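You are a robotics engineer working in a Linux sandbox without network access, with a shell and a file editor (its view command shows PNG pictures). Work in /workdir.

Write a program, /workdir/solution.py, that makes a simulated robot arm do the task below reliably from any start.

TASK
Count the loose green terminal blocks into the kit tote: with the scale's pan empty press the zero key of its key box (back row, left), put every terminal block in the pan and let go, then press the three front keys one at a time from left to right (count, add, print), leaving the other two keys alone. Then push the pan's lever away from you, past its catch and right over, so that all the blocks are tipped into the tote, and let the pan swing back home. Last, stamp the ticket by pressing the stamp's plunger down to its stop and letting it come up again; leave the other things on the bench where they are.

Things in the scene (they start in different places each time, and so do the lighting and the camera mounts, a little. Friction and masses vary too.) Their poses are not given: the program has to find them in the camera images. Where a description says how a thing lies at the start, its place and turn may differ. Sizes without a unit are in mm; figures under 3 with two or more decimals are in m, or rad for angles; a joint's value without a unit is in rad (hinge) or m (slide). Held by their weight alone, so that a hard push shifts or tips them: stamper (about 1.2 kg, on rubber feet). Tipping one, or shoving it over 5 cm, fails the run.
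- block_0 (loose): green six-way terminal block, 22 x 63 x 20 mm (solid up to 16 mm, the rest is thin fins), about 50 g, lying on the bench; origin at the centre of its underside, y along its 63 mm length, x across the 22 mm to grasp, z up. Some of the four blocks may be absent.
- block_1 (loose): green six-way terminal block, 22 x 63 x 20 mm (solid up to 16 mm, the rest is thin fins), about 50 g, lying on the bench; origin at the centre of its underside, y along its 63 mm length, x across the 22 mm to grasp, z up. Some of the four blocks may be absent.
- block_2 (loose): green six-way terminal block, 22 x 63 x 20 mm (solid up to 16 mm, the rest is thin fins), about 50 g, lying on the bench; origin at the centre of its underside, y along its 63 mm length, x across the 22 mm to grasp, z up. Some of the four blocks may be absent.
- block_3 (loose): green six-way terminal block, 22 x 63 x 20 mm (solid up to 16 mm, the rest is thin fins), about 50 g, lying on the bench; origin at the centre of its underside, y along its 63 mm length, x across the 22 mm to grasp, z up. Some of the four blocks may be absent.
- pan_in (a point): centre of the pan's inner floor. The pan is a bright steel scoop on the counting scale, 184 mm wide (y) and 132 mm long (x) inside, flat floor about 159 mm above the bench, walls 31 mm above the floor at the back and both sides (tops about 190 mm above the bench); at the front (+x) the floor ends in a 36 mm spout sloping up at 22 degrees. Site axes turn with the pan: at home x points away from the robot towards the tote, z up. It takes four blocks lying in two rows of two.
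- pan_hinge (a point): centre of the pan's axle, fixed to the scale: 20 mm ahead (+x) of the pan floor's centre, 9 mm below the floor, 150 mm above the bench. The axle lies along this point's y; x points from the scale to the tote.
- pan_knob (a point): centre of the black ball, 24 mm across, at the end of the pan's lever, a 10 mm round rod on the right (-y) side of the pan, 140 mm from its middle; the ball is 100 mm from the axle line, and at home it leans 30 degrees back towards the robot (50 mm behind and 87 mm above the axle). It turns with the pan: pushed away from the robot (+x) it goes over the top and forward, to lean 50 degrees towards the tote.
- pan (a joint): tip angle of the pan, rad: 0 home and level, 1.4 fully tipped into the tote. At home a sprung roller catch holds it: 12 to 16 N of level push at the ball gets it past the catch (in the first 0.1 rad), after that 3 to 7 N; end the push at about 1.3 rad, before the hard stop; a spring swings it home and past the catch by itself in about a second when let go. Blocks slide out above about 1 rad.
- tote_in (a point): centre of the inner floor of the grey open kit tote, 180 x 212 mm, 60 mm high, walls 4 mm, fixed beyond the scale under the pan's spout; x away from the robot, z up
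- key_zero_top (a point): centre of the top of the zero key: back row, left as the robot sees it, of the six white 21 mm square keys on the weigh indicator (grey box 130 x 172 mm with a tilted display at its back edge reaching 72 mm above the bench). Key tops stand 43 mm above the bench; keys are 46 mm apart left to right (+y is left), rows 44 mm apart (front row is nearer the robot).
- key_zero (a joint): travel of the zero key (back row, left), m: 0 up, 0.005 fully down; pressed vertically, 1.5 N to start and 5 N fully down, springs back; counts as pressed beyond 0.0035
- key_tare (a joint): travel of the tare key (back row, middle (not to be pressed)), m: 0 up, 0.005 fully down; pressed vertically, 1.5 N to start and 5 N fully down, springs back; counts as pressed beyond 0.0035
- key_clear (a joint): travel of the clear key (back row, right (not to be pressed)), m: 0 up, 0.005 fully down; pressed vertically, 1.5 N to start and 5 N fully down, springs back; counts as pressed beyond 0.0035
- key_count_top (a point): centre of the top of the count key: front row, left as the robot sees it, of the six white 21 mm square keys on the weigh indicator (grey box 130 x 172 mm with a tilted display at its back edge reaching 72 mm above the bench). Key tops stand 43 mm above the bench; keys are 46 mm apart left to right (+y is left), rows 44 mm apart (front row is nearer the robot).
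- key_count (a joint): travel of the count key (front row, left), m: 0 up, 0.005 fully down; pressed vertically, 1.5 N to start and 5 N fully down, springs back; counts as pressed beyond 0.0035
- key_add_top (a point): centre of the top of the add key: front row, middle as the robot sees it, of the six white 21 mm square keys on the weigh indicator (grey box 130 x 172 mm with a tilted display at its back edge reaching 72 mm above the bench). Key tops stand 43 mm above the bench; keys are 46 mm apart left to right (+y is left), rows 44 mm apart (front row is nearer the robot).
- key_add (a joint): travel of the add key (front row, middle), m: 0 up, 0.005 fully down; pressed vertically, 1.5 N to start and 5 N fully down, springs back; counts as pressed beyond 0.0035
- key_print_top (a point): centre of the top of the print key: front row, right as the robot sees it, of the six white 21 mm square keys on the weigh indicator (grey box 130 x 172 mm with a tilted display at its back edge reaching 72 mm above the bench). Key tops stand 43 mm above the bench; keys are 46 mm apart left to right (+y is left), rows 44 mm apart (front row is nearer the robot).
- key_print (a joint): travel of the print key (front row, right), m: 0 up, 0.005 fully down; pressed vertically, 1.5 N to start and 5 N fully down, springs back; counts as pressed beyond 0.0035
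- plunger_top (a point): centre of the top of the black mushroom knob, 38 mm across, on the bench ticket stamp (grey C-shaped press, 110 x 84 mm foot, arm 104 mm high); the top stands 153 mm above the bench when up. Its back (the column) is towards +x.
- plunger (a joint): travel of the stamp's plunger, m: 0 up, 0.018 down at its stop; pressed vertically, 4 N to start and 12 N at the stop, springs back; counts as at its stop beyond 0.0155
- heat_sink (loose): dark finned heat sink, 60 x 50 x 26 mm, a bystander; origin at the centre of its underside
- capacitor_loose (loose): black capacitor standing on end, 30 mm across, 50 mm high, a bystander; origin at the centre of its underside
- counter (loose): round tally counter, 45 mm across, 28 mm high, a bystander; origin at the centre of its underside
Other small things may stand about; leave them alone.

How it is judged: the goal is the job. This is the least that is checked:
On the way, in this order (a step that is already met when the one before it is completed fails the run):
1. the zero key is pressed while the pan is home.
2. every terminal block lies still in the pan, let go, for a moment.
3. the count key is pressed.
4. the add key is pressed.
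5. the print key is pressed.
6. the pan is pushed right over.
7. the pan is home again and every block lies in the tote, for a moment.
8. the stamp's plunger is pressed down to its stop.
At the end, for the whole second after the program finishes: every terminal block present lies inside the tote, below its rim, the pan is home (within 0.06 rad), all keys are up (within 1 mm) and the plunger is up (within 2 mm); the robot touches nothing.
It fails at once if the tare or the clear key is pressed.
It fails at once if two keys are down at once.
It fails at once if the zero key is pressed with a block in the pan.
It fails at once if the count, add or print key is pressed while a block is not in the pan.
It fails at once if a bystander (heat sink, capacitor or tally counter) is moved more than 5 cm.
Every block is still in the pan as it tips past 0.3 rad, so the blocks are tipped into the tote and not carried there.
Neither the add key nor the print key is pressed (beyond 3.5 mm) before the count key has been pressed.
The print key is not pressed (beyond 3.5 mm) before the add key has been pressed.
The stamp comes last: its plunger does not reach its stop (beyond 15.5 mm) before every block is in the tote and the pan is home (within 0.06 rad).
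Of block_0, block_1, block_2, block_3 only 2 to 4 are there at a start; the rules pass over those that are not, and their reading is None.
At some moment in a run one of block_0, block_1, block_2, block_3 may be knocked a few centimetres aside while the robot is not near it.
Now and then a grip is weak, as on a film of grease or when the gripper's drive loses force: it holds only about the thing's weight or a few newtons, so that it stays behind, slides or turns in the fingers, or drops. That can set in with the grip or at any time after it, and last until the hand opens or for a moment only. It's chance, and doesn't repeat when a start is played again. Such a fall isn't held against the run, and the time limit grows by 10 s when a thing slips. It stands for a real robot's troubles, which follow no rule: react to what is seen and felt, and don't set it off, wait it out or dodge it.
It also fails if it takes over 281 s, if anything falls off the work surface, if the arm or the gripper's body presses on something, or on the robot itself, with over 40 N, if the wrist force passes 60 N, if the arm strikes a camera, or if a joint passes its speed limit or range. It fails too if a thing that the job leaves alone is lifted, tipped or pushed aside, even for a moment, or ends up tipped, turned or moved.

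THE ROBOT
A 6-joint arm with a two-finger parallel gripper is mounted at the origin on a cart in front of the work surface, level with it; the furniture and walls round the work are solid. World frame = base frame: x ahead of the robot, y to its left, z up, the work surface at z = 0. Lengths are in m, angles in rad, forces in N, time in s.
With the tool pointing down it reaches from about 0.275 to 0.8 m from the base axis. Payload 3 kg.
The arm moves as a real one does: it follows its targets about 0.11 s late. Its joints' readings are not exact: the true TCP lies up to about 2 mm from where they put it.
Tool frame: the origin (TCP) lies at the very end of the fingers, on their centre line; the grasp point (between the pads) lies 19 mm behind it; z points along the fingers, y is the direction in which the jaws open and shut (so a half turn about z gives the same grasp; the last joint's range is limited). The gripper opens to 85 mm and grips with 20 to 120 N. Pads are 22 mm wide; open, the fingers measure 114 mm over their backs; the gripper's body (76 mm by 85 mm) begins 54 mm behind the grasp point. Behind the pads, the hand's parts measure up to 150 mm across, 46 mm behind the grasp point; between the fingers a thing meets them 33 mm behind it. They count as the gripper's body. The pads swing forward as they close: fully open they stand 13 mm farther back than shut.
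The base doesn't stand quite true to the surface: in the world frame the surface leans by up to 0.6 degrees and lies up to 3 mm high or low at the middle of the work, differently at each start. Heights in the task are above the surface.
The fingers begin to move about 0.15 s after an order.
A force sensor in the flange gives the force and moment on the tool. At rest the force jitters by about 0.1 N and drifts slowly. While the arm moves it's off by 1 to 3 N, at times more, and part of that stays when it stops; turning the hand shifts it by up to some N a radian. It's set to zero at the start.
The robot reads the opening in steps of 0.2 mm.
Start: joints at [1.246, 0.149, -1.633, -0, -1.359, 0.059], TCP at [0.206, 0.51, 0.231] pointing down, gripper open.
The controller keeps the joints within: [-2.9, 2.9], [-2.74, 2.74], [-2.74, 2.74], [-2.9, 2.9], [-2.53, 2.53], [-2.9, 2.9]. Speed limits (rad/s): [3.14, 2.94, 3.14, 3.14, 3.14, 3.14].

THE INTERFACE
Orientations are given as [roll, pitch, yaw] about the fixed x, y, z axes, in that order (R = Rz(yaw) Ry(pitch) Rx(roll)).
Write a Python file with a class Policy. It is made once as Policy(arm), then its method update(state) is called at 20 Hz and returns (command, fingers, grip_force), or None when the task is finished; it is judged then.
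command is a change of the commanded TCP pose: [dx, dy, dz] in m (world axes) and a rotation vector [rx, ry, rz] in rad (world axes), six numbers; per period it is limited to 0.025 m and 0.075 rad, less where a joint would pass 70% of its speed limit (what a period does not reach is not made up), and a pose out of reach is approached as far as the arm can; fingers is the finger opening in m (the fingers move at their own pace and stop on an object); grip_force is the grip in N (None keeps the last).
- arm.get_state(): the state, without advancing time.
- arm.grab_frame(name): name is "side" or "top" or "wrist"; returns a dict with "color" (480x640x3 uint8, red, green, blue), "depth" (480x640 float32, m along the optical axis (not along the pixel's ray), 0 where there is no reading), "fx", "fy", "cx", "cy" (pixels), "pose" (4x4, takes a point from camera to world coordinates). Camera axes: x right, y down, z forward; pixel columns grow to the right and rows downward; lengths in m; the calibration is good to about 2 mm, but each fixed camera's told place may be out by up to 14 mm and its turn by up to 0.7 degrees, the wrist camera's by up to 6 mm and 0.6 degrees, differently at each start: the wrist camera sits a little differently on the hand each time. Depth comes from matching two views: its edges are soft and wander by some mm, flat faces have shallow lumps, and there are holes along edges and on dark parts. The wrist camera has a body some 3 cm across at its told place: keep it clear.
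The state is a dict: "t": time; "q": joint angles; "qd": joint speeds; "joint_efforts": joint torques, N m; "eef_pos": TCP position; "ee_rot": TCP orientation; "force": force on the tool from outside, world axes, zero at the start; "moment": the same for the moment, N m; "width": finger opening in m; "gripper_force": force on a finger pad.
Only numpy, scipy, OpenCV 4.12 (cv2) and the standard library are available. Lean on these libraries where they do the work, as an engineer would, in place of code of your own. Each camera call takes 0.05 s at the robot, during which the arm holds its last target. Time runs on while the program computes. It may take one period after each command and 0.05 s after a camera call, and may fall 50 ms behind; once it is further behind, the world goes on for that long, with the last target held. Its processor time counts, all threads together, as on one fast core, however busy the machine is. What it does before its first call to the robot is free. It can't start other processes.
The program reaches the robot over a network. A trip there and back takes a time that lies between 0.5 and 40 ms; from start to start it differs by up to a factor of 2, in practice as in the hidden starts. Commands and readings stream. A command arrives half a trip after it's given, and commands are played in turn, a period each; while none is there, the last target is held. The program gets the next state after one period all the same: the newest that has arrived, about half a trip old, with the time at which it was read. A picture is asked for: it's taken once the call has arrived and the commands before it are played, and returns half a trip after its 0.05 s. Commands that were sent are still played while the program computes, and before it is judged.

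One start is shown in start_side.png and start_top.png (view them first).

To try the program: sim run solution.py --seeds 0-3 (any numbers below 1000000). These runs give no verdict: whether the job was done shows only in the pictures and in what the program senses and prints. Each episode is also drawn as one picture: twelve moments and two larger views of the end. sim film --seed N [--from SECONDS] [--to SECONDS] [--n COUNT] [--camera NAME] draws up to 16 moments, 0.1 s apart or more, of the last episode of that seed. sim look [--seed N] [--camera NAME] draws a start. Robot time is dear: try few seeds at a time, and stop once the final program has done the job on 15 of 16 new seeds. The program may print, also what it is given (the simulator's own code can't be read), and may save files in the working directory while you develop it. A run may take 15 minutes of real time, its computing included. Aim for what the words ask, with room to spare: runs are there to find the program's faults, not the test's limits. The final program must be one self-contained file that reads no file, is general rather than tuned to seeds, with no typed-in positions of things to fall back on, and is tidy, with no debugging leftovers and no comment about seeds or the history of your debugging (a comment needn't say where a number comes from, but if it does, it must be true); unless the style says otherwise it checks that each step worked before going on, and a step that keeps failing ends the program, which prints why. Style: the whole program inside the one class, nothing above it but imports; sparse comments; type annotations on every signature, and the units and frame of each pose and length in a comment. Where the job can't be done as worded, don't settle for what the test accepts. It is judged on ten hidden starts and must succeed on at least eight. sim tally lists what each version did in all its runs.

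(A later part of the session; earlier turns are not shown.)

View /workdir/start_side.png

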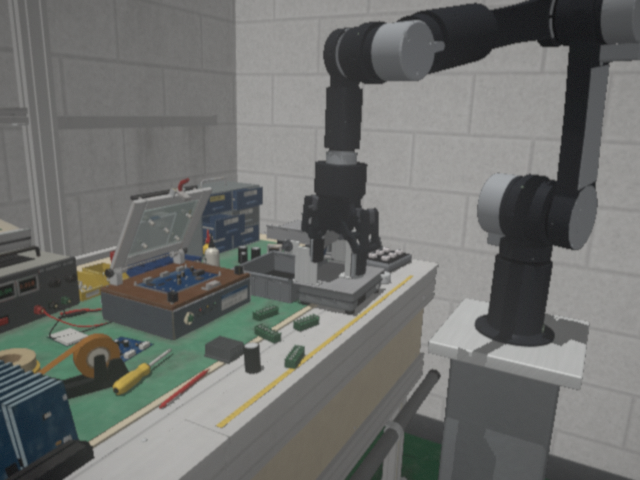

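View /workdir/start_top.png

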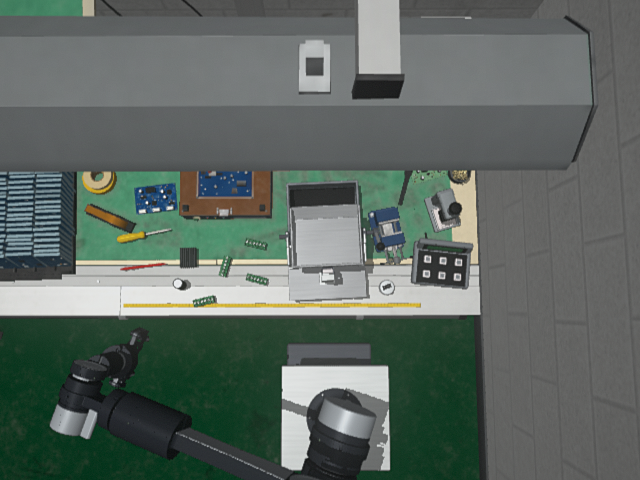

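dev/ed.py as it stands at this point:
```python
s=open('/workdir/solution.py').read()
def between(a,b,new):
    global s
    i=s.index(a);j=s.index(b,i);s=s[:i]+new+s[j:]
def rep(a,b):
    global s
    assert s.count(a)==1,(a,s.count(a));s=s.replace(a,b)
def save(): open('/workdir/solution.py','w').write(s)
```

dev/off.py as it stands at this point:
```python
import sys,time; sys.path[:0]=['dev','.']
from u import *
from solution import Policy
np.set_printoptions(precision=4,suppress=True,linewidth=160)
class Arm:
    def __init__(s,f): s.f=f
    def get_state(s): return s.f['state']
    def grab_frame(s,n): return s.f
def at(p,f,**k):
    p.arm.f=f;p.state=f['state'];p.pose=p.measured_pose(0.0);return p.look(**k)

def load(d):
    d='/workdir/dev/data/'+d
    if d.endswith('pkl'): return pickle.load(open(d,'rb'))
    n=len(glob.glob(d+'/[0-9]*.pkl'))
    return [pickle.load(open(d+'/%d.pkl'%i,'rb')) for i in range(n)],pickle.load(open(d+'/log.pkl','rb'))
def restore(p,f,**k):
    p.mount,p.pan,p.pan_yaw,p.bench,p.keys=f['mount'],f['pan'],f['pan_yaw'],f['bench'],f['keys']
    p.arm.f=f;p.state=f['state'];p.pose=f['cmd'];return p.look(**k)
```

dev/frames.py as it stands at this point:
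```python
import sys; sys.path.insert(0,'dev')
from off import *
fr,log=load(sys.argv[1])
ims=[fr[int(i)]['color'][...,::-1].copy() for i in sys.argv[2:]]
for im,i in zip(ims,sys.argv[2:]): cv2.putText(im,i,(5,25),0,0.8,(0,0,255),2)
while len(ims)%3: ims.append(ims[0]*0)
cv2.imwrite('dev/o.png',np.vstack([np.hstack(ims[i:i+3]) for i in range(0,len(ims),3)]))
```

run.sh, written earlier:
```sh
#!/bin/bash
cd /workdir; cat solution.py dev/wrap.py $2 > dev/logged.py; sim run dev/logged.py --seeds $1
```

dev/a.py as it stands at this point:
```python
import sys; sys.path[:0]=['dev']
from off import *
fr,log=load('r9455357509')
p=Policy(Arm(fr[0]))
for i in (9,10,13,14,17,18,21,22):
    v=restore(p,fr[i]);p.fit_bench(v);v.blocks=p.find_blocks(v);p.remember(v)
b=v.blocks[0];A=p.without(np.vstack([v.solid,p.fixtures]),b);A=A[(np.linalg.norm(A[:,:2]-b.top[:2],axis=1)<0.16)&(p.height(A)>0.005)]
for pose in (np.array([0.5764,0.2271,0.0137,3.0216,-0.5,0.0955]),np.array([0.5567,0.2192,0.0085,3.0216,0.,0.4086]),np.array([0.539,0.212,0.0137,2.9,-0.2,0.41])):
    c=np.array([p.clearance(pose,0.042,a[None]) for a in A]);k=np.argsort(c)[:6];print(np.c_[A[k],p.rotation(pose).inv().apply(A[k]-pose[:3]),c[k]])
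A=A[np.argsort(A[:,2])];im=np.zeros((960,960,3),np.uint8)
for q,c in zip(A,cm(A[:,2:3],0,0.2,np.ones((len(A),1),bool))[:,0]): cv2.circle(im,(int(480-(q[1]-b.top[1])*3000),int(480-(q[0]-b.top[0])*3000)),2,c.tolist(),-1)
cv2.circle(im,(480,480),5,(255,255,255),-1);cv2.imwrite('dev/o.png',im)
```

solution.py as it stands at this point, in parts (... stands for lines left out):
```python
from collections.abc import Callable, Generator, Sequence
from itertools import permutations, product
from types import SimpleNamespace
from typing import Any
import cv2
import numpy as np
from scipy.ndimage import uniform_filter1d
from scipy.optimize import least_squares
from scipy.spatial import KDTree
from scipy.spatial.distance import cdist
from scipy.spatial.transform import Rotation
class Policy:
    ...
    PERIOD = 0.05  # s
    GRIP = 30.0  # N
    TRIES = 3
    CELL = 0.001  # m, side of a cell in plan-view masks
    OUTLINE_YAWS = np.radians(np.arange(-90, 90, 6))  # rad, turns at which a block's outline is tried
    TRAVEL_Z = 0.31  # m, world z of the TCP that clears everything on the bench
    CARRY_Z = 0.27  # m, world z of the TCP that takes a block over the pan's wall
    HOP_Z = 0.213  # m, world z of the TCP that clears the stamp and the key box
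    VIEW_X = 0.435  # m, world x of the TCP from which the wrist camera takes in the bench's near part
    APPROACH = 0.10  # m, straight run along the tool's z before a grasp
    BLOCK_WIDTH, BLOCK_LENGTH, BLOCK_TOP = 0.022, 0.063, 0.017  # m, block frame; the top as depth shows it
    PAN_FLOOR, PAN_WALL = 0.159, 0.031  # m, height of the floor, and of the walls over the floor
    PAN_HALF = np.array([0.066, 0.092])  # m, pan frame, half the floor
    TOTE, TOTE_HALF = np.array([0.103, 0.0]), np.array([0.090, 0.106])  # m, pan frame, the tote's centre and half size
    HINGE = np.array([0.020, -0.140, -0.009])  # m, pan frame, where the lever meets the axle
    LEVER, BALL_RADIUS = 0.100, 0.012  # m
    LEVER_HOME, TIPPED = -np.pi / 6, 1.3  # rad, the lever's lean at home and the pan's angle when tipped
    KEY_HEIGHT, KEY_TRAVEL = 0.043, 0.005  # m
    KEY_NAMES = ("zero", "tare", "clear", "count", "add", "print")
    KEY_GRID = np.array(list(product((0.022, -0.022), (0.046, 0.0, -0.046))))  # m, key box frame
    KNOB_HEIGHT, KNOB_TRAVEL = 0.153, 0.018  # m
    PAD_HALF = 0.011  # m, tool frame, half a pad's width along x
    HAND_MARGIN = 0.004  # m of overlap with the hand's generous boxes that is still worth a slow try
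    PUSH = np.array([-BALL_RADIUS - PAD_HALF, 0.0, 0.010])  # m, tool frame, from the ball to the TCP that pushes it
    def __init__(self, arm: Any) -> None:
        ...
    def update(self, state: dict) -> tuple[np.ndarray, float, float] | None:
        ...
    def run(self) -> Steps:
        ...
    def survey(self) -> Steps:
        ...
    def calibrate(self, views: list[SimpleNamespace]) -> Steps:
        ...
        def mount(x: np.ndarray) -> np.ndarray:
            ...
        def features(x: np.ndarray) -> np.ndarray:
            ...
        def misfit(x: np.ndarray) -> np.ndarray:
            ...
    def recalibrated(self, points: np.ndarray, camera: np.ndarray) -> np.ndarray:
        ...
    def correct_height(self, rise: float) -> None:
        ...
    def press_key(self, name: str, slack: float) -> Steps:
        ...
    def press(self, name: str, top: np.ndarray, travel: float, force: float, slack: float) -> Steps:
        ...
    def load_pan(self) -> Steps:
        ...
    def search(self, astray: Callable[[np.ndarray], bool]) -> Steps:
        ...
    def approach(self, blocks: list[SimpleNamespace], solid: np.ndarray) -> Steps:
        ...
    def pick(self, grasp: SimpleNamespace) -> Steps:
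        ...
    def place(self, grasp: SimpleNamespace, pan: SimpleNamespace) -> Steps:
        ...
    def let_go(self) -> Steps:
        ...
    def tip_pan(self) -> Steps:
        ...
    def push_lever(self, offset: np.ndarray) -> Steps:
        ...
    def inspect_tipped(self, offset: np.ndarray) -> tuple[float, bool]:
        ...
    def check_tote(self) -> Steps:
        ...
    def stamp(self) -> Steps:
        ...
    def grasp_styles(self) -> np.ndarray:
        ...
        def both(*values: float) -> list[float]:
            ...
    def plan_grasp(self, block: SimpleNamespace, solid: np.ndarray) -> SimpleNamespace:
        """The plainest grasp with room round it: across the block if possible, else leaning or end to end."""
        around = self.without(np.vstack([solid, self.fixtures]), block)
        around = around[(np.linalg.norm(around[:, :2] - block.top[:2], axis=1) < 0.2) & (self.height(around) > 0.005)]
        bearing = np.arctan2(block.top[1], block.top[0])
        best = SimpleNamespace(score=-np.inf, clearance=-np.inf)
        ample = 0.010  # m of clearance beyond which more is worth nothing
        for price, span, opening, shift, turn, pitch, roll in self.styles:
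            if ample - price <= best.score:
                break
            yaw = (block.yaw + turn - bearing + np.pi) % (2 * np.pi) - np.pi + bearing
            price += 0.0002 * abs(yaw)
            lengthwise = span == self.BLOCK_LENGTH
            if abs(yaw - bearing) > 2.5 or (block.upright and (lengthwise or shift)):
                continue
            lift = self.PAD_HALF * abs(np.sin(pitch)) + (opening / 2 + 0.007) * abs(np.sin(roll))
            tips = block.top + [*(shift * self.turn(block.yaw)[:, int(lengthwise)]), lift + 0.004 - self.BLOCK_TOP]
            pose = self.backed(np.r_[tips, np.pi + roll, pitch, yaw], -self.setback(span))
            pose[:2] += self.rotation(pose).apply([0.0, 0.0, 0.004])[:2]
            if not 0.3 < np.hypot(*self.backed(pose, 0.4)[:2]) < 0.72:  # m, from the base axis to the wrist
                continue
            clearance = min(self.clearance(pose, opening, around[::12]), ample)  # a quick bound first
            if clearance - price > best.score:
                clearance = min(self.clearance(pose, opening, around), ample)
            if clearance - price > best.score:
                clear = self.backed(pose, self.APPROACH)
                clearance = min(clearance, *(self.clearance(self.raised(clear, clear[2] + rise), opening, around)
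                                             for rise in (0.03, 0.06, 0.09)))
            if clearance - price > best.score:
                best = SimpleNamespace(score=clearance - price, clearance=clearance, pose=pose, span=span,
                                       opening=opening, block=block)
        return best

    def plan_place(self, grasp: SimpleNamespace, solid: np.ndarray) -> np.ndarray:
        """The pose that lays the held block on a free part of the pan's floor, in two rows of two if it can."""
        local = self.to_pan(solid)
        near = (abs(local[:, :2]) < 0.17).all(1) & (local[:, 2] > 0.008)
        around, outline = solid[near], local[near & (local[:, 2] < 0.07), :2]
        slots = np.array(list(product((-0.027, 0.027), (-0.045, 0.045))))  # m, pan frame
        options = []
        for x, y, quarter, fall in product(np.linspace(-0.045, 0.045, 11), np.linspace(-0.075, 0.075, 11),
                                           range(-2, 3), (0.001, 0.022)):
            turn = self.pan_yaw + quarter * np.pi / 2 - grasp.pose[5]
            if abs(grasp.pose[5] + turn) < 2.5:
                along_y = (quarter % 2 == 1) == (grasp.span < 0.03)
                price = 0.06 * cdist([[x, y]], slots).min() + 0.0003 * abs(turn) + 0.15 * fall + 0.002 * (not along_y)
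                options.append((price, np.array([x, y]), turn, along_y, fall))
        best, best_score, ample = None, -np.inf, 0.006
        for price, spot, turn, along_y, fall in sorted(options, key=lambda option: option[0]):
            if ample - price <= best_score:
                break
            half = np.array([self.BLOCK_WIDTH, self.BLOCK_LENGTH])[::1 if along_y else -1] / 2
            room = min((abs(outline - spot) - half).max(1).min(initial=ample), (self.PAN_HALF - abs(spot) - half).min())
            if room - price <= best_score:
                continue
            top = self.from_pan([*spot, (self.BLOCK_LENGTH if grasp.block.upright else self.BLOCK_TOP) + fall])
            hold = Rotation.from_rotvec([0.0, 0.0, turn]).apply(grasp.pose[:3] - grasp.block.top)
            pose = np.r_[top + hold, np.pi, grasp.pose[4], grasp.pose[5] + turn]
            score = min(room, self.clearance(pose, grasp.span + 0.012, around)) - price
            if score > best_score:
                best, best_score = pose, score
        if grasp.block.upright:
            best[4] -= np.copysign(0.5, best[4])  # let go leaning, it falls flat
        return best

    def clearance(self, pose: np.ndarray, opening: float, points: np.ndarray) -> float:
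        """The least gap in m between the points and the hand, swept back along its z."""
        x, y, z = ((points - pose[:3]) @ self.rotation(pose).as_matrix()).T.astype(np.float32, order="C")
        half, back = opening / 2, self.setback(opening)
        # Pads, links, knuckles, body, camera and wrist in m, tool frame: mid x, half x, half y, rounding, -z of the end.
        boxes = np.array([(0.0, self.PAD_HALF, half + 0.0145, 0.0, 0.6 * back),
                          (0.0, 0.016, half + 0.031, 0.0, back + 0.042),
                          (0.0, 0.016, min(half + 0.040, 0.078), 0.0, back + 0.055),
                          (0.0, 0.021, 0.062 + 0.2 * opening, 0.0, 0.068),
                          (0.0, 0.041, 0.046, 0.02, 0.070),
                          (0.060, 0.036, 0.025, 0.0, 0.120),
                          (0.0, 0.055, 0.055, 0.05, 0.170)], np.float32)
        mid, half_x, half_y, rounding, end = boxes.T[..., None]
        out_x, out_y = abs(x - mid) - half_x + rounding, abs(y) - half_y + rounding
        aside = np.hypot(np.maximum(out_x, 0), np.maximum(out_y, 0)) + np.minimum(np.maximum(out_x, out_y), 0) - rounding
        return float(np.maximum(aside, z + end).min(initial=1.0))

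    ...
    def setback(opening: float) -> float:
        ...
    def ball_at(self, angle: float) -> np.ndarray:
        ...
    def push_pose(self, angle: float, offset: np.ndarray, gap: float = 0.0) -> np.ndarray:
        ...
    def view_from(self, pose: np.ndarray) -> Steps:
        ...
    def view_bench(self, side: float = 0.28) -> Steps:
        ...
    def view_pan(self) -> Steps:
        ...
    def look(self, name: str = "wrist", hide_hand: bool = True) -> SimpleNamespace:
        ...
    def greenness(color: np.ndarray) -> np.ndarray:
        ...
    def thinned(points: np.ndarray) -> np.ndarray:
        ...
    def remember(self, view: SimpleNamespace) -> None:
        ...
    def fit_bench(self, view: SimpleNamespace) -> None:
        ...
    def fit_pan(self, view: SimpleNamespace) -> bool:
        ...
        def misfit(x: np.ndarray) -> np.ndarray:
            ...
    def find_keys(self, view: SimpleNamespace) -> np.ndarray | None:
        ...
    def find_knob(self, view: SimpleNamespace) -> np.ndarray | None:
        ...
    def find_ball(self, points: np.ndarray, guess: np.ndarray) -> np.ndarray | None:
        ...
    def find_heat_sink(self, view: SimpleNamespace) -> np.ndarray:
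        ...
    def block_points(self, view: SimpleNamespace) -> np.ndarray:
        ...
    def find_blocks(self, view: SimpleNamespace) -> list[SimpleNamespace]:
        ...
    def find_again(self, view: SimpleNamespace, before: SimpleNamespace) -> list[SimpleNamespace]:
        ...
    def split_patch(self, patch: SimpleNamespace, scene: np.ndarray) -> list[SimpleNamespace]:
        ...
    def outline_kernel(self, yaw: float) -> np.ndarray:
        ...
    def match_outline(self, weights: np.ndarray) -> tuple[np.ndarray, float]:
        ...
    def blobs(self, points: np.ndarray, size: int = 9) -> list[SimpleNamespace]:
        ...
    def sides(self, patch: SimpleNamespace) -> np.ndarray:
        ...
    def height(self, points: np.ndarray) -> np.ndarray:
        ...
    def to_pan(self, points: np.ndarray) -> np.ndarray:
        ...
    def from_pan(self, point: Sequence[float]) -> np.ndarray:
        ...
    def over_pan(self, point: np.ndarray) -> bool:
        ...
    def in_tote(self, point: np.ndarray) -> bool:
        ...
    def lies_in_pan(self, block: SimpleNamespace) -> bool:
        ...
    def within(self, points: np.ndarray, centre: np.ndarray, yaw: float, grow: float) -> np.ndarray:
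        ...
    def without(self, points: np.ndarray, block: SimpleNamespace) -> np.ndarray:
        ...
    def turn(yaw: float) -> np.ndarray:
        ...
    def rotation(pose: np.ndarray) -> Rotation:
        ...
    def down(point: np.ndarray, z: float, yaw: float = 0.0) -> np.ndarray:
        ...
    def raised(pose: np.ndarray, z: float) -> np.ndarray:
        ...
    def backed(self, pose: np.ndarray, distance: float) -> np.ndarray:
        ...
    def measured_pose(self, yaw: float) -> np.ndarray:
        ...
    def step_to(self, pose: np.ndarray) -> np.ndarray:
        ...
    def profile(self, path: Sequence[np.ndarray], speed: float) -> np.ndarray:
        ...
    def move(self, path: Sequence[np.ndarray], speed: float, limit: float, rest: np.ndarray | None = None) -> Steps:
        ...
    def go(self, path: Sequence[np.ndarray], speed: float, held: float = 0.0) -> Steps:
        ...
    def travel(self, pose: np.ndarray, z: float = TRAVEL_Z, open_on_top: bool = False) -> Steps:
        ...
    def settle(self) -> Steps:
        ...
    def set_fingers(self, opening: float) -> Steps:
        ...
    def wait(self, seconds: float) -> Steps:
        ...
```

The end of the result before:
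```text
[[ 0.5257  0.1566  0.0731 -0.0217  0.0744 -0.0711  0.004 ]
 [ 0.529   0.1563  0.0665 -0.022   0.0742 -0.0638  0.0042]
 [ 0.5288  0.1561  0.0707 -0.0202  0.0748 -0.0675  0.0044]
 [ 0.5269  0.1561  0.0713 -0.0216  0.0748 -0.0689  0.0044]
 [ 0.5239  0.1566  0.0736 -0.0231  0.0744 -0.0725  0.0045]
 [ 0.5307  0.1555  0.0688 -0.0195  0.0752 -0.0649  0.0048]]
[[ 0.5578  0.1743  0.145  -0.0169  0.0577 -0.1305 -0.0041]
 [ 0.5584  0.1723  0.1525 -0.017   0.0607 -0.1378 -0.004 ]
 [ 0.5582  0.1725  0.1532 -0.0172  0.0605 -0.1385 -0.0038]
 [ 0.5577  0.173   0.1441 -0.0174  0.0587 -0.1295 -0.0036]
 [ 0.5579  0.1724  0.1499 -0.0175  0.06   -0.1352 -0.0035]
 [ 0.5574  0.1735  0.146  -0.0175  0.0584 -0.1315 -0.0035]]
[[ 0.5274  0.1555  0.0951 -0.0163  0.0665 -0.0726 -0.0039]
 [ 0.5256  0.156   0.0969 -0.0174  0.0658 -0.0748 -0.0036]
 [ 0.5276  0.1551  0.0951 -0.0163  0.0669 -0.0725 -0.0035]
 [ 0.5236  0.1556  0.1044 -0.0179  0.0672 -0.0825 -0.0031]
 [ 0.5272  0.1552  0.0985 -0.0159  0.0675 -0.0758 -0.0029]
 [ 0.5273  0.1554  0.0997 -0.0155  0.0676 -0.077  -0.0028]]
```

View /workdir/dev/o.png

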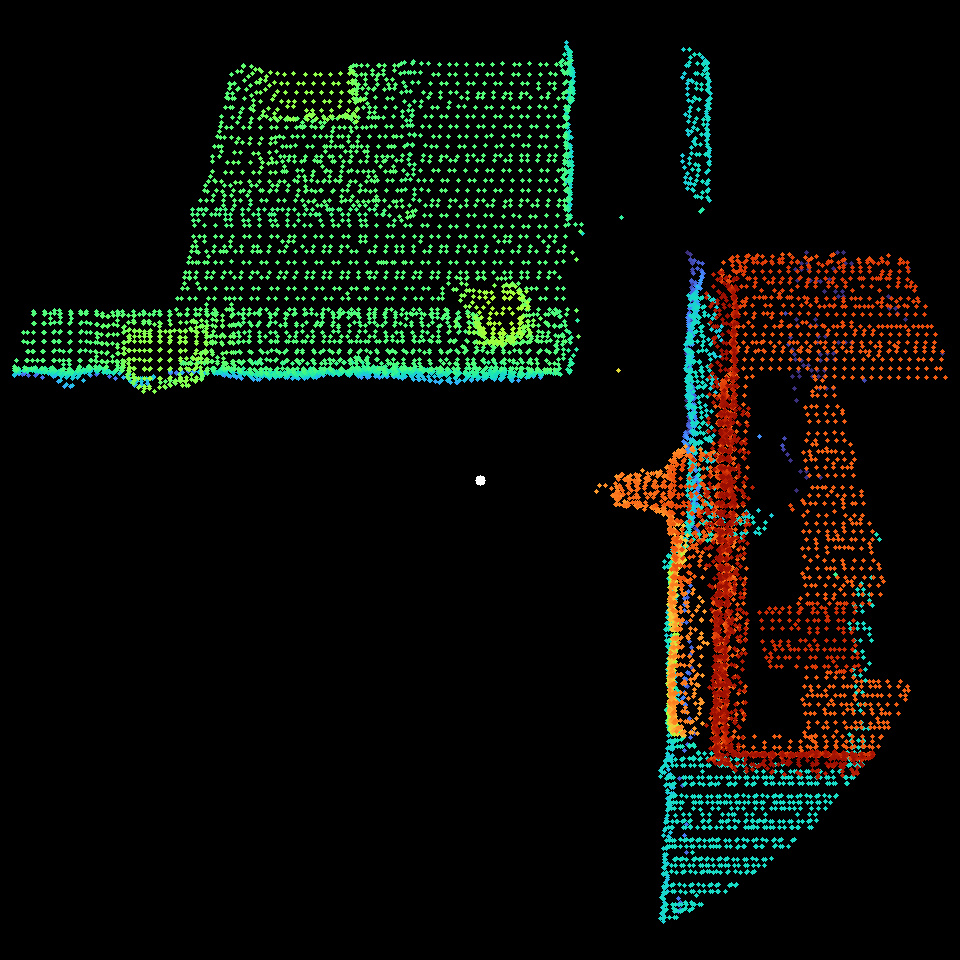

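```bash
cd /workdir; python3 - <<'E'
import sys; sys.path.insert(0,'dev')
from ed import *
between('            clearance = min(self.clearance(pose, opening, around[::12])','        return best\n\n    def plan_place','''            clear, clearance = self.backed(pose, self.APPROACH), ample
            checks = [(pose, around[::12]), (pose, around)]  # the sparse one first, as it is quick
            for spot, points in checks + [(self.raised(clear, clear[2] + rise), around) for rise in (0.03, 0.06, 0.09)]:
                clearance = min(clearance, self.clearance(spot, opening, points))
                score = clearance - 3.0 * max(0.004 - clearance, 0.0) - price  # the last 4 mm weigh fourfold
                if score <= best.score:
                    break
            else:
                best = SimpleNamespace(score=score, clearance=clearance, pose=pose, span=span, opening=opening,
                                       block=block)
''')
rep('''        aside = np.hypot(np.maximum(out_x, 0), np.maximum(out_y, 0)) + np.minimum(np.maximum(out_x, out_y), 0) - rounding
''','''        aside = np.hypot(out_x.clip(0), out_y.clip(0)) + np.maximum(out_x, out_y).clip(max=0) - rounding
''')
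rep("# Pads, links, knuckles, body, camera and wrist in m, tool frame: mid x, half x, half y, rounding, -z of the end.","# Pads, links, knuckles, body, camera, wrist; m, tool frame: mid x, half x, half y, rounding, -z of the end.")
save()
E
awk 'length>120{print FILENAME": "FNR": "length}' solution.py
cat > dev/a.py <<'E'
import sys; sys.path[:0]=['dev']
from off import *
from types import SimpleNamespace as N
fr,log=load('r9455357509')
p=Policy(Arm(fr[0]))
for i in (9,10,13,14,17,18,21,22):
    v=restore(p,fr[i]);p.fit_bench(v);v.blocks=p.find_blocks(v);p.remember(v)
    if i in (10,18,22):
        for b in v.blocks:
            if b.top[2]<0.1: t=time.time();g=p.plan_grasp(b,v.solid);print(b.top,round(b.yaw,2),g.pose,g.opening,round(g.clearance,4),round(time.time()-t,2),p.plan_place(g,restore(p,fr[21]).solid))
solid=v.solid[~p.within(v.solid,v.blocks[0].top,v.blocks[0].yaw,0.01)];xj=0.589
for gx,gy in ((0.002,0.002),(0.002,0.025),(0.025,0.002),(0.02,0.02),(0.002,0.06),(0.002,0.15),(0.06,0.002),(0.1,0.002)):
    row=[];t0=time.time()
    for a in np.radians([0,20,45,70,90,110,135,160]):
        t=np.array([xj-gx-0.0315*abs(np.cos(a))-0.011*abs(np.sin(a)),p.pan[1]+0.113+gy+0.0315*abs(np.sin(a))+0.011*abs(np.cos(a)),0]);t[2]-=p.height(t)-0.017
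        g=p.plan_grasp(N(top=t,yaw=(a+np.pi/2)%np.pi-np.pi/2,upright=False),solid);row.append('%5.1f%s'%(g.clearance*1000,'L' if g.span>0.03 else 'A'))
    print(gx,gy,*row,round((time.time()-t0)/8,2))
E
python3 dev/a.py
```

```text
[0.3569 0.2728 0.0185] 0.78 [0.3569 0.2728 0.0052 3.1416 0.     0.7759] 0.042 0.01 0.01 [0.5584 0.0888 0.1646 3.1416 0.     1.55  ]
[0.5191 0.3828 0.0185] -0.27 [ 0.5191  0.3828  0.0052  3.1416  0.     -0.2657] 0.042 0.01 0.01 [ 0.5584  0.0888  0.1646  3.1416  0.     -1.5916]
[0.5564 0.2196 0.0187] 0.42 [ 0.5767  0.2275  0.014   3.0216 -0.5     0.1224] 0.042 0.0036 0.16 [ 0.5634  0.0676  0.1732  3.1416 -0.5    -1.5916]
[0.5522 0.4542 0.0193] 1.28 [ 0.5512  0.4464  0.0158  3.0216 -0.62    0.9829] 0.042 0.0074 0.15 [ 0.5617  0.0817  0.1744  3.1416 -0.62    1.55  ]
[0.5552 0.2189 0.0185] 0.39 [ 0.5758  0.2262  0.0138  3.0216 -0.5     0.0892] 0.042 0.0034 0.22 [ 0.5634  0.0676  0.1732  3.1416 -0.5    -1.5916]
[0.5516 0.4542 0.0194] 1.29 [ 0.5479  0.4368  0.0158  3.0216 -0.62    0.9926] 0.042 0.0093 0.14 [ 0.5645  0.0721  0.1744  3.1416 -0.62    1.55  ]
[0.5565 0.2196 0.0185] 0.41 [ 0.5769  0.2273  0.0138  3.0216 -0.5     0.1086] 0.042 0.0039 0.17 [ 0.5634  0.0676  0.1732  3.1416 -0.5    -1.5916]
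0.002 0.002 -18.0L -14.8A  -2.6L  -8.9A -16.0A   3.8A   9.1A  -1.2A 0.28
0.002 0.025  -7.7A  -3.4A   0.4A  -3.1L -15.6L   3.0A  10.0A   9.8A 0.3
0.025 0.002 -16.2L  -1.5L   3.0A  -0.0A  -2.0A  10.0A   9.9A   2.4A 0.34
0.02 0.02  -7.5A   0.7A  10.0L  -0.3A  -4.7A  10.0A  10.0A   9.3A 0.3
0.002 0.06   8.7A   8.2A   7.2A  10.0L  10.0L  -3.0A  10.0A  10.0A 0.18
0.002 0.15  10.0A  10.0A  10.0A   5.8L  10.0L  10.0L  10.0A  10.0A 0.09
0.06 0.002  10.0L   8.9L  10.0A  10.0A  10.0A  10.0A   9.7A   3.4L 0.22
0.1 0.002  10.0L   8.6L  10.0A  10.0A  10.0A  10.0A  10.0A   9.6L 0.13
```

```bash
cd /workdir; python3 - <<'E'
import sys; sys.path.insert(0,'dev')
from ed import *
rep('''Rotation.from_rotvec([0.0, 0.0, turn]).apply(grasp''','''Rotation.from_rotvec([0.0, 0.0, turn + skew]).apply(grasp''')
rep('''        best, best_score, ample = None''','''        skew = (grasp.pose[5] - grasp.block.yaw + np.pi / 4) % (np.pi / 2) - np.pi / 4  # the closing pads turn it
        best, best_score, ample = None''')
save()
E
dev/run.sh 3006 dev/cut.py | tee dev/last.txt | grep -v plan; d=$(grep -o 'r[0-9]\{9,\}' dev/last.txt); python3 dev/frames.py $d 19 20 21 23 24 25; python3 - <<E
import sys; sys.path[:0]=['dev']
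from off import *
fr,log=load('$d')
print([(round(s['t'],1),round(float(np.linalg.norm(s['force'])))) for s,c,o in log[::2] if np.linalg.norm(s['force'])>7])
E
```

View /workdir/dev/o.png

```text
seed 3006: ran (110.52 s, 4.73 s of it while the program computed)
  peaks (forces smoothed over 0.04 s; joint_speed as a share of its limit): {'wrist_N': 16.38, 'joint_speed': 0.63}
  printed:
    /workdir/dev/data/r9925124893
    2.0 [f1] bench [[353.0, 272.0, 23.0], [495.0, 258.0, 22.0], [517.0, 383.0, 21.0], [548.0, 454.0, 21.0]]
    4.4 [f2] pan [0.5292 0.0455 0.1628] -0.023 []
    14.4 [f7] mount [2.2925 1.285  0.3832] [ 0.0097 -0.0032 -0.0014] total 4
    21.2 [f7] zero key depth 7.6 yaw -0.00 clr 0.020
    24.2 [f9] pan [0.5305 0.044  0.1598] -0.024 []
    26.1 [f10] bench [[356.0, 272.0, 18.0], [519.0, 383.0, 18.0], [556.0, 219.0, 18.0], [552.0, 455.0, 19.0]]
    31.6 [f11] pick True [ 0.5173  0.3833  0.0058  3.1416  0.     -0.2844] clr 0.0100 0.042 0.021018
    38.5 [f12] place True [-0.027  -0.045   0.0047] [ 3.1416  0.     -1.5946] w 0.0210
    42.6 [f13] pan [0.5305 0.0447 0.1598] -0.020 [[-28.0, -47.0, 17.0]]
    44.6 [f14] bench [[356.0, 272.0, 18.0], [556.0, 219.0, 18.0], [551.0, 454.0, 19.0]]
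    50.4 [f15] pick True [0.3571 0.2718 0.0053 3.1416 0.     0.7524] clr 0.0100 0.042 0.021018
    58.3 [f16] place True [-0.027   0.045   0.0047] [3.1416 0.     1.5509] w 0.0210
    62.4 [f17] pan [0.5305 0.0443 0.1598] -0.019 [[-28.0, -47.0, 17.0], [-28.0, 50.0, 18.0]]
    64.5 [f18] bench [[556.0, 219.0, 18.0], [552.0, 455.0, 19.0]]
    70.8 [f19] pick True [ 0.5524  0.4466  0.0159  3.0216 -0.62    0.9968] clr 0.0076 0.042 0.02325
    78.1 [f20] place True [0.0282 0.0372 0.0145] [ 3.1416 -0.62    1.5522] w 0.0231
    82.3 [f21] pan [0.5306 0.0442 0.1598] -0.018 [[-28.0, -47.0, 17.0], [-28.0, 50.0, 18.0], [23.0, 48.0, 18.0]]
    84.4 [f22] bench [[556.0, 219.0, 18.0]]
    92.0 [f23] pick True [ 0.5801  0.2266  0.0137  3.0216 -0.5     0.0885] clr 0.0041 0.042 0.024366
    99.9 [f24] place True [ 0.0267 -0.0232  0.0133] [ 3.1416 -0.5     1.5523] w 0.0236
    104.0 [f25] pan [0.5305 0.0445 0.1599] -0.021 [[-28.0, -47.0, 17.0], [-28.0, 49.0, 18.0], [23.0, 47.0, 18.0], [32.0, -47.0, 17.0]]
    106.2 [f26] bench []
    108.2 [f27] pan [0.5303 0.0445 0.1599] -0.021 [[-27.0, -48.0, 17.0], [-28.0, 50.0, 18.0], [24.0, 47.0, 18.0], [33.0, -47.0, 17.0]]
    Stopped: cut.
seed 3006 drawn, picture: /workdir/pics/film_49_3006.png
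1 run
[(20.1, 15), (20.2, 18), (20.3, 18), (20.4, 18), (20.5, 18), (20.6, 16), (31.6, 10), (31.7, 11), (31.8, 10), (50.3, 15), (50.4, 15), (50.5, 15), (78.0, 10), (78.1, 12), (78.2, 12), (78.3, 8), (99.8, 11), (99.9, 11), (100.0, 11)]
```

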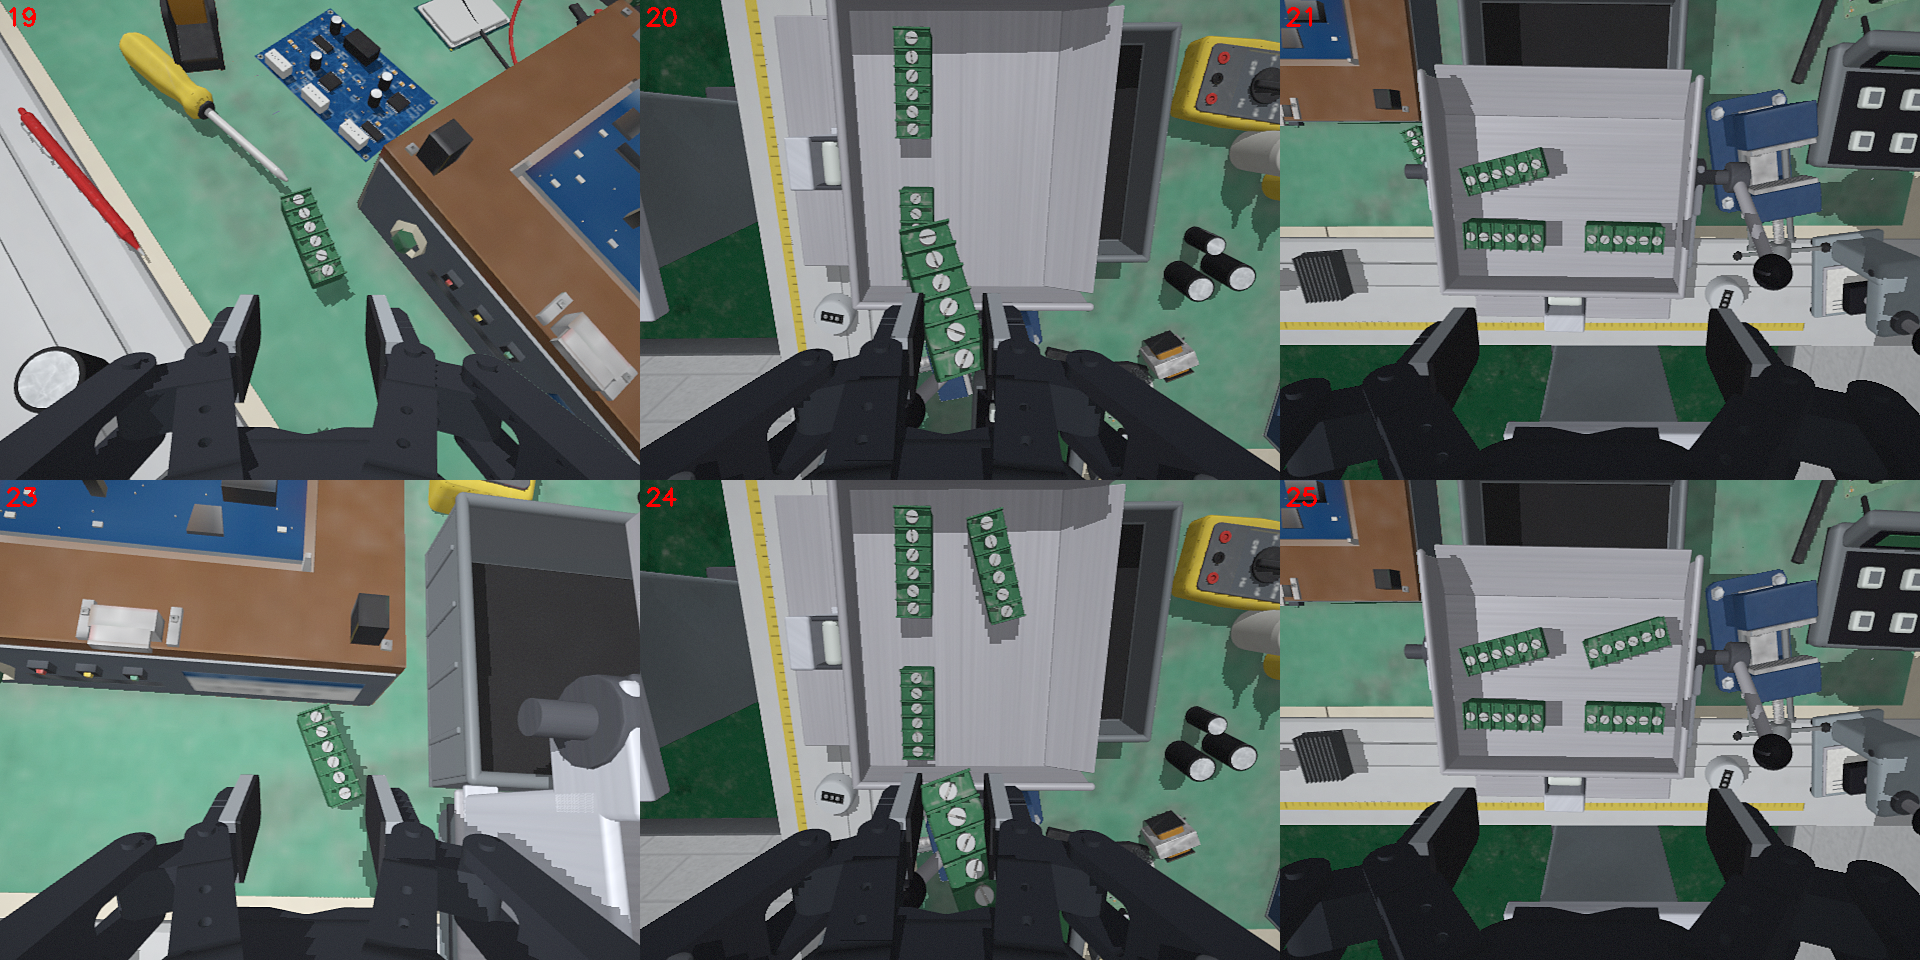

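```bash
cd /workdir; python3 - <<'E'
import sys; sys.path.insert(0,'dev')
from ed import *
rep("turn + skew]).apply(grasp","turn]).apply(grasp")
between("        skew = (grasp.pose[5]","        best, best_score, ample = None","")
save()
E
sed -n '/def load_pan/,/def let_go/p;/def grasp_styles/,/def setback/p' solution.py; python3 - <<'E'
import ast
t=ast.parse(open('/workdir/solution.py').read())
print([type(n).__name__ for n in t.body])
print([f.name for f in ast.walk(t) if isinstance(f,ast.FunctionDef) and (f.returns is None or any(a.annotation is None and a.arg!='self' for a in f.args.args))])
E
md5sum solution.py; sim run solution.py --seeds 4000-4007 | grep -v -e drawn -e printed:
```

```text
    def load_pan(self) -> Steps:
        """Moves blocks until all of them are seen lying in the pan."""
        pan = yield from self.view_pan()
        setbacks = 0
        while setbacks < 2 * self.TRIES:
            view = yield from self.view_bench()
            loose = view.blocks
            self.total = max(self.total, len(loose))
            if not loose:
                view = pan = yield from self.view_pan()
                loose = [block for block in pan.blocks if not self.lies_in_pan(block)]
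                if not loose and len(pan.blocks) >= max(self.total, 1):
                    self.total = len(pan.blocks)
                    return
            if not loose:
                view = yield from self.search(lambda top: not self.over_pan(top))
                loose = view.blocks
            grasp = yield from self.approach(loose, view.solid)
            done = grasp is not None and (yield from self.pick(grasp)) and (yield from self.place(grasp, pan))
            setbacks = 0 if done and view is not pan else setbacks + 1
            yield from self.let_go()
            if done:
                pan = yield from self.view_pan()
        raise RuntimeError("not every block could be found and put in the pan")

    def search(self, astray: Callable[[np.ndarray], bool]) -> Steps:
        """Looks all round the scale for a block that has got away."""
        spots = [(-0.16, 0.0), (0.11, 0.0), (-0.12, 0.2), (0.06, 0.2), (-0.08, 0.45), (-0.06, -0.2)]  # m, pan frame
        for spot in spots:
            view = yield from self.view_from(self.down(self.from_pan([*spot, 0.0]), self.TRAVEL_Z))
            view.blocks = [block for block in self.find_blocks(view) if astray(block.top)]
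            if view.blocks:
                break
        return view

    def approach(self, blocks: list[SimpleNamespace], solid: np.ndarray) -> Steps:
        """Goes above the easiest block; returns a grasp that a close look bears out, or None."""
        for _ in range(self.TRIES):
            grasp = max((self.plan_grasp(block, solid) for block in blocks), key=lambda plan: plan.score, default=None)
            if grasp is None or grasp.clearance < -self.HAND_MARGIN:
                print("No block is in sight with room to grasp it.")
                return None
            self.opening = grasp.opening
            yield from self.travel(self.backed(grasp.pose, self.APPROACH), self.CARRY_Z)
            yield from self.settle()
            view, before = self.look(), grasp.block
            blocks = self.find_again(view, before)
            for block in blocks:
                shift = block.top - before.top
                grasp.block, grasp.pose[:3] = block, grasp.pose[:3] + shift
                clearance = self.clearance(grasp.pose, grasp.opening, self.without(view.solid, block))
                if (np.linalg.norm(shift) < 0.008 and (block.upright or abs(np.sin(block.yaw - before.yaw)) < 0.2)
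                        and clearance > min(grasp.clearance, self.HAND_MARGIN) - self.HAND_MARGIN):
                    return grasp
            print("A block is not as it was seen before: planning again.")
            solid = np.vstack([solid[~self.within(solid, before.top, before.yaw, 0.006)], view.solid])
        return None

    def pick(self, grasp: SimpleNamespace) -> Steps:
        """Goes down and grasps the block; returns whether it is firmly held."""
        yield from self.go([self.backed(grasp.pose, 0.03 if grasp.clearance > 0.005 else 0.08)], 0.15)
        yield from self.settle()
        if (yield from self.move([grasp.pose], 0.022, 7.0)):
            print("The fingers met something on the way down: looking again.")
            return False
        yield from self.wait(0.15)
        yield from self.set_fingers(0.0)
        grasp.width = self.state["width"]
        if abs(grasp.width - grasp.span) > 0.007 or self.state["gripper_force"] < 0.4 * self.GRIP:
            print("A grasp missed or feels weak: trying again.")
            yield from self.set_fingers(grasp.opening)
            return False
        return True

    def place(self, grasp: SimpleNamespace, pan: SimpleNamespace) -> Steps:
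        """Carries the held block to a free spot on the pan's floor; returns whether it got over the pan."""
        yaw = self.plan_place(grasp, pan.solid)[5]
        heading = np.array([np.cos(yaw), np.sin(yaw), 0.0])
        lookout = self.down(self.pan - [0.035, 0.05, 0.0] * heading, self.CARRY_Z + 0.02, yaw)
        clear = self.backed(self.pose, self.APPROACH)
        path, side = [clear], self.to_pan(clear[:3])[1]
        if side < 0.24:
            path.append(self.raised(clear, max(clear[2], self.CARRY_Z)))
        if side > 0.16:  # in over the axle's bracket, so that a block that slips stays out of the tote
            path.append(self.down(self.from_pan([-0.015, min(side, 0.22), 0.0]), self.CARRY_Z, yaw))
        if not (yield from self.go([*path, lookout], 0.2, grasp.width)):
            print("A block slipped out of the fingers: looking for it.")
            return False
        yield from self.settle()

        # What was seen in the pan before still counts, except where bare floor shows now.
        solid = self.look().solid
        floor = solid[abs(solid[:, 2] - self.pan[2]) < 0.003, :2]
        inside = (abs(self.to_pan(pan.solid)[:, :2]) < self.PAN_HALF - 0.004).all(1)
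        gone = inside & (KDTree(floor).query(pan.solid[:, :2], distance_upper_bound=0.004)[0] < np.inf)
        pose = self.plan_place(grasp, np.vstack([pan.solid[~gone], solid]))
        path = [self.raised(pose, self.CARRY_Z), self.raised(pose, pose[2] + 0.04)]
        if (yield from self.go(path, 0.15, grasp.width)):
            yield from self.wait(0.2)
            yield from self.move([pose], 0.02, 5.0)
            yield from self.wait(0.15)
        return True

    def let_go(self) -> Steps:
    def grasp_styles(self) -> np.ndarray:
        """Ways to hold a block, cheapest first, as rows of price, span, opening, shift, turn, pitch and roll.

        The span held and the opening are in m; the hand is turned from the block's length by the turn (rad),
        and stands the shift (m) from its centre along the block, or across it when it is held end to end.
        """
        def both(*values: float) -> list[float]:
            return [0.0, *values, *(-value for value in values)]

        pitches, styles = both(0.2, 0.35, 0.5, 0.62), []
        for price, span, opening, shifts, skews, rolls in (
                (0.0, self.BLOCK_WIDTH, 0.042, both(0.01, 0.02), both(0.3), both(0.12)),
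                (0.002, self.BLOCK_WIDTH, 0.033, both(0.01, 0.02), both(), both(0.12, 0.24)),
                (0.003, self.BLOCK_LENGTH, 0.078, both(0.004, 0.007), both(), both())):
            for shift, skew, pitch, roll, half in product(shifts, skews, pitches, rolls, (0.0, np.pi)):
                extra = 0.12 * abs(shift) + 0.012 * abs(skew) + 0.005 * abs(pitch) + 0.025 * abs(roll)
                turn = half + skew + (np.pi / 2 if span == self.BLOCK_LENGTH else 0.0)
                styles.append((price + extra, span, opening, shift, turn, pitch, roll))
        return np.array(sorted(styles))

    def plan_grasp(self, block: SimpleNamespace, solid: np.ndarray) -> SimpleNamespace:
        """The plainest grasp with room round it: across the block if possible, else leaning or end to end."""
        around = self.without(np.vstack([solid, self.fixtures]), block)
        around = around[(np.linalg.norm(around[:, :2] - block.top[:2], axis=1) < 0.2) & (self.height(around) > 0.005)]
        bearing = np.arctan2(block.top[1], block.top[0])
        best = SimpleNamespace(score=-np.inf, clearance=-np.inf)
        ample = 0.010  # m of clearance beyond which more is worth nothing
        for price, span, opening, shift, turn, pitch, roll in self.styles:
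            if ample - price <= best.score:
                break
            yaw = (block.yaw + turn - bearing + np.pi) % (2 * np.pi) - np.pi + bearing
            price += 0.0002 * abs(yaw)
            lengthwise = span == self.BLOCK_LENGTH
            if abs(yaw - bearing) > 2.5 or (block.upright and (lengthwise or shift)):
                continue
            lift = self.PAD_HALF * abs(np.sin(pitch)) + (opening / 2 + 0.007) * abs(np.sin(roll))
            tips = block.top + [*(shift * self.turn(block.yaw)[:, int(lengthwise)]), lift + 0.004 - self.BLOCK_TOP]
            pose = self.backed(np.r_[tips, np.pi + roll, pitch, yaw], -self.setback(span))
            pose[:2] += self.rotation(pose).apply([0.0, 0.0, 0.004])[:2]
            if not 0.3 < np.hypot(*self.backed(pose, 0.4)[:2]) < 0.72:  # m, from the base axis to the wrist
                continue
            clear, clearance = self.backed(pose, self.APPROACH), ample
            checks = [(pose, around[::12]), (pose, around)]  # the sparse one first, as it is quick
            for spot, points in checks + [(self.raised(clear, clear[2] + rise), around) for rise in (0.03, 0.06, 0.09)]:
                clearance = min(clearance, self.clearance(spot, opening, points))
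                score = clearance - 3.0 * max(0.004 - clearance, 0.0) - price  # the last 4 mm weigh fourfold
                if score <= best.score:
                    break
            else:
                best = SimpleNamespace(score=score, clearance=clearance, pose=pose, span=span, opening=opening,
                                       block=block)
        return best

    def plan_place(self, grasp: SimpleNamespace, solid: np.ndarray) -> np.ndarray:
        """The pose that lays the held block on a free part of the pan's floor, in two rows of two if it can."""
        local = self.to_pan(solid)
        near = (abs(local[:, :2]) < 0.17).all(1) & (local[:, 2] > 0.008)
        around, outline = solid[near], local[near & (local[:, 2] < 0.07), :2]
        slots = np.array(list(product((-0.027, 0.027), (-0.045, 0.045))))  # m, pan frame
        options = []
        for x, y, quarter, fall in product(np.linspace(-0.045, 0.045, 11), np.linspace(-0.075, 0.075, 11),
                                           range(-2, 3), (0.001, 0.022)):
            turn = self.pan_yaw + quarter * np.pi / 2 - grasp.pose[5]
            if abs(grasp.pose[5] + turn) < 2.5:
                along_y = (quarter % 2 == 1) == (grasp.span < 0.03)
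                price = 0.06 * cdist([[x, y]], slots).min() + 0.0003 * abs(turn) + 0.15 * fall + 0.002 * (not along_y)
                options.append((price, np.array([x, y]), turn, along_y, fall))
        best, best_score, ample = None, -np.inf, 0.006
        for price, spot, turn, along_y, fall in sorted(options, key=lambda option: option[0]):
            if ample - price <= best_score:
                break
            half = np.array([self.BLOCK_WIDTH, self.BLOCK_LENGTH])[::1 if along_y else -1] / 2
            room = min((abs(outline - spot) - half).max(1).min(initial=ample), (self.PAN_HALF - abs(spot) - half).min())
            if room - price <= best_score:
                continue
            top = self.from_pan([*spot, (self.BLOCK_LENGTH if grasp.block.upright else self.BLOCK_TOP) + fall])
            hold = Rotation.from_rotvec([0.0, 0.0, turn]).apply(grasp.pose[:3] - grasp.block.top)
            pose = np.r_[top + hold, np.pi, grasp.pose[4], grasp.pose[5] + turn]
            score = min(room, self.clearance(pose, grasp.span + 0.012, around)) - price
            if score > best_score:
                best, best_score = pose, score
        if grasp.block.upright:
            best[4] -= np.copysign(0.5, best[4])  # let go leaning, it falls flat
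        return best

    def clearance(self, pose: np.ndarray, opening: float, points: np.ndarray) -> float:
        """The least gap in m between the points and the hand, swept back along its z."""
        x, y, z = ((points - pose[:3]) @ self.rotation(pose).as_matrix()).T.astype(np.float32, order="C")
        half, back = opening / 2, self.setback(opening)
        # Pads, links, knuckles, body, camera, wrist; m, tool frame: mid x, half x, half y, rounding, -z of the end.
        boxes = np.array([(0.0, self.PAD_HALF, half + 0.0145, 0.0, 0.6 * back),
                          (0.0, 0.016, half + 0.031, 0.0, back + 0.042),
                          (0.0, 0.016, min(half + 0.040, 0.078), 0.0, back + 0.055),
                          (0.0, 0.021, 0.062 + 0.2 * opening, 0.0, 0.068),
                          (0.0, 0.041, 0.046, 0.02, 0.070),
                          (0.060, 0.036, 0.025, 0.0, 0.120),
                          (0.0, 0.055, 0.055, 0.05, 0.170)], np.float32)
        mid, half_x, half_y, rounding, end = boxes.T[..., None]
        out_x, out_y = abs(x - mid) - half_x + rounding, abs(y) - half_y + rounding
        aside = np.hypot(out_x.clip(0), out_y.clip(0)) + np.maximum(out_x, out_y).clip(max=0) - rounding
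        return float(np.maximum(aside, z + end).min(initial=1.0))

    @staticmethod
    def setback(opening: float) -> float:
['ImportFrom', 'ImportFrom', 'ImportFrom', 'ImportFrom', 'Import', 'Import', 'ImportFrom', 'ImportFrom', 'ImportFrom', 'ImportFrom', 'ImportFrom', 'ClassDef']
[]
b1c89399b99e944e5bd94706dd76f186  solution.py
seed 4000: ran (108.97 s, 3.13 s of it while the program computed)
  peaks (forces smoothed over 0.04 s; joint_speed as a share of its limit): {'wrist_N': 22.0, 'joint_speed': 0.42}
    Done: 2 blocks counted into the tote and the ticket stamped.
seed 4001: ran (148.37 s, 7.08 s of it while the program computed)
  peaks (forces smoothed over 0.04 s; joint_speed as a share of its limit): {'wrist_N': 23.89, 'joint_speed': 0.54}
    Done: 4 blocks counted into the tote and the ticket stamped.
seed 4002: ran (108.22 s, 3.62 s of it while the program computed)
  peaks (forces smoothed over 0.04 s; joint_speed as a share of its limit): {'wrist_N': 25.75, 'joint_speed': 0.53}
    Done: 2 blocks counted into the tote and the ticket stamped.
seed 4003: ran (151.31 s, 8.06 s of it while the program computed)
  peaks (forces smoothed over 0.04 s; joint_speed as a share of its limit): {'wrist_N': 23.76, 'joint_speed': 0.45}
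    Done: 4 blocks counted into the tote and the ticket stamped.
seed 4004: ran (161.9 s, 11.21 s of it while the program computed)
  peaks (forces smoothed over 0.04 s; joint_speed as a share of its limit): {'wrist_N': 24.43, 'joint_speed': 0.48}
    A block slipped out of the fingers: looking for it.
    Done: 4 blocks counted into the tote and the ticket stamped.
seed 4005: ran (126.94 s, 3.77 s of it while the program computed)
  peaks (forces smoothed over 0.04 s; joint_speed as a share of its limit): {'wrist_N': 24.84, 'joint_speed': 0.42}
    Done: 3 blocks counted into the tote and the ticket stamped.
seed 4006: ran (127.94 s, 3.97 s of it while the program computed)
  peaks (forces smoothed over 0.04 s; joint_speed as a share of its limit): {'wrist_N': 22.77, 'joint_speed': 0.47}
    Done: 3 blocks counted into the tote and the ticket stamped.
seed 4007: ran (129.72 s, 4.81 s of it while the program computed)
  peaks (forces smoothed over 0.04 s; joint_speed as a share of its limit): {'wrist_N': 26.94, 'joint_speed': 0.45}
    A block is not as it was seen before: planning again.
    Done: 3 blocks counted into the tote and the ticket stamped.
8 run
```

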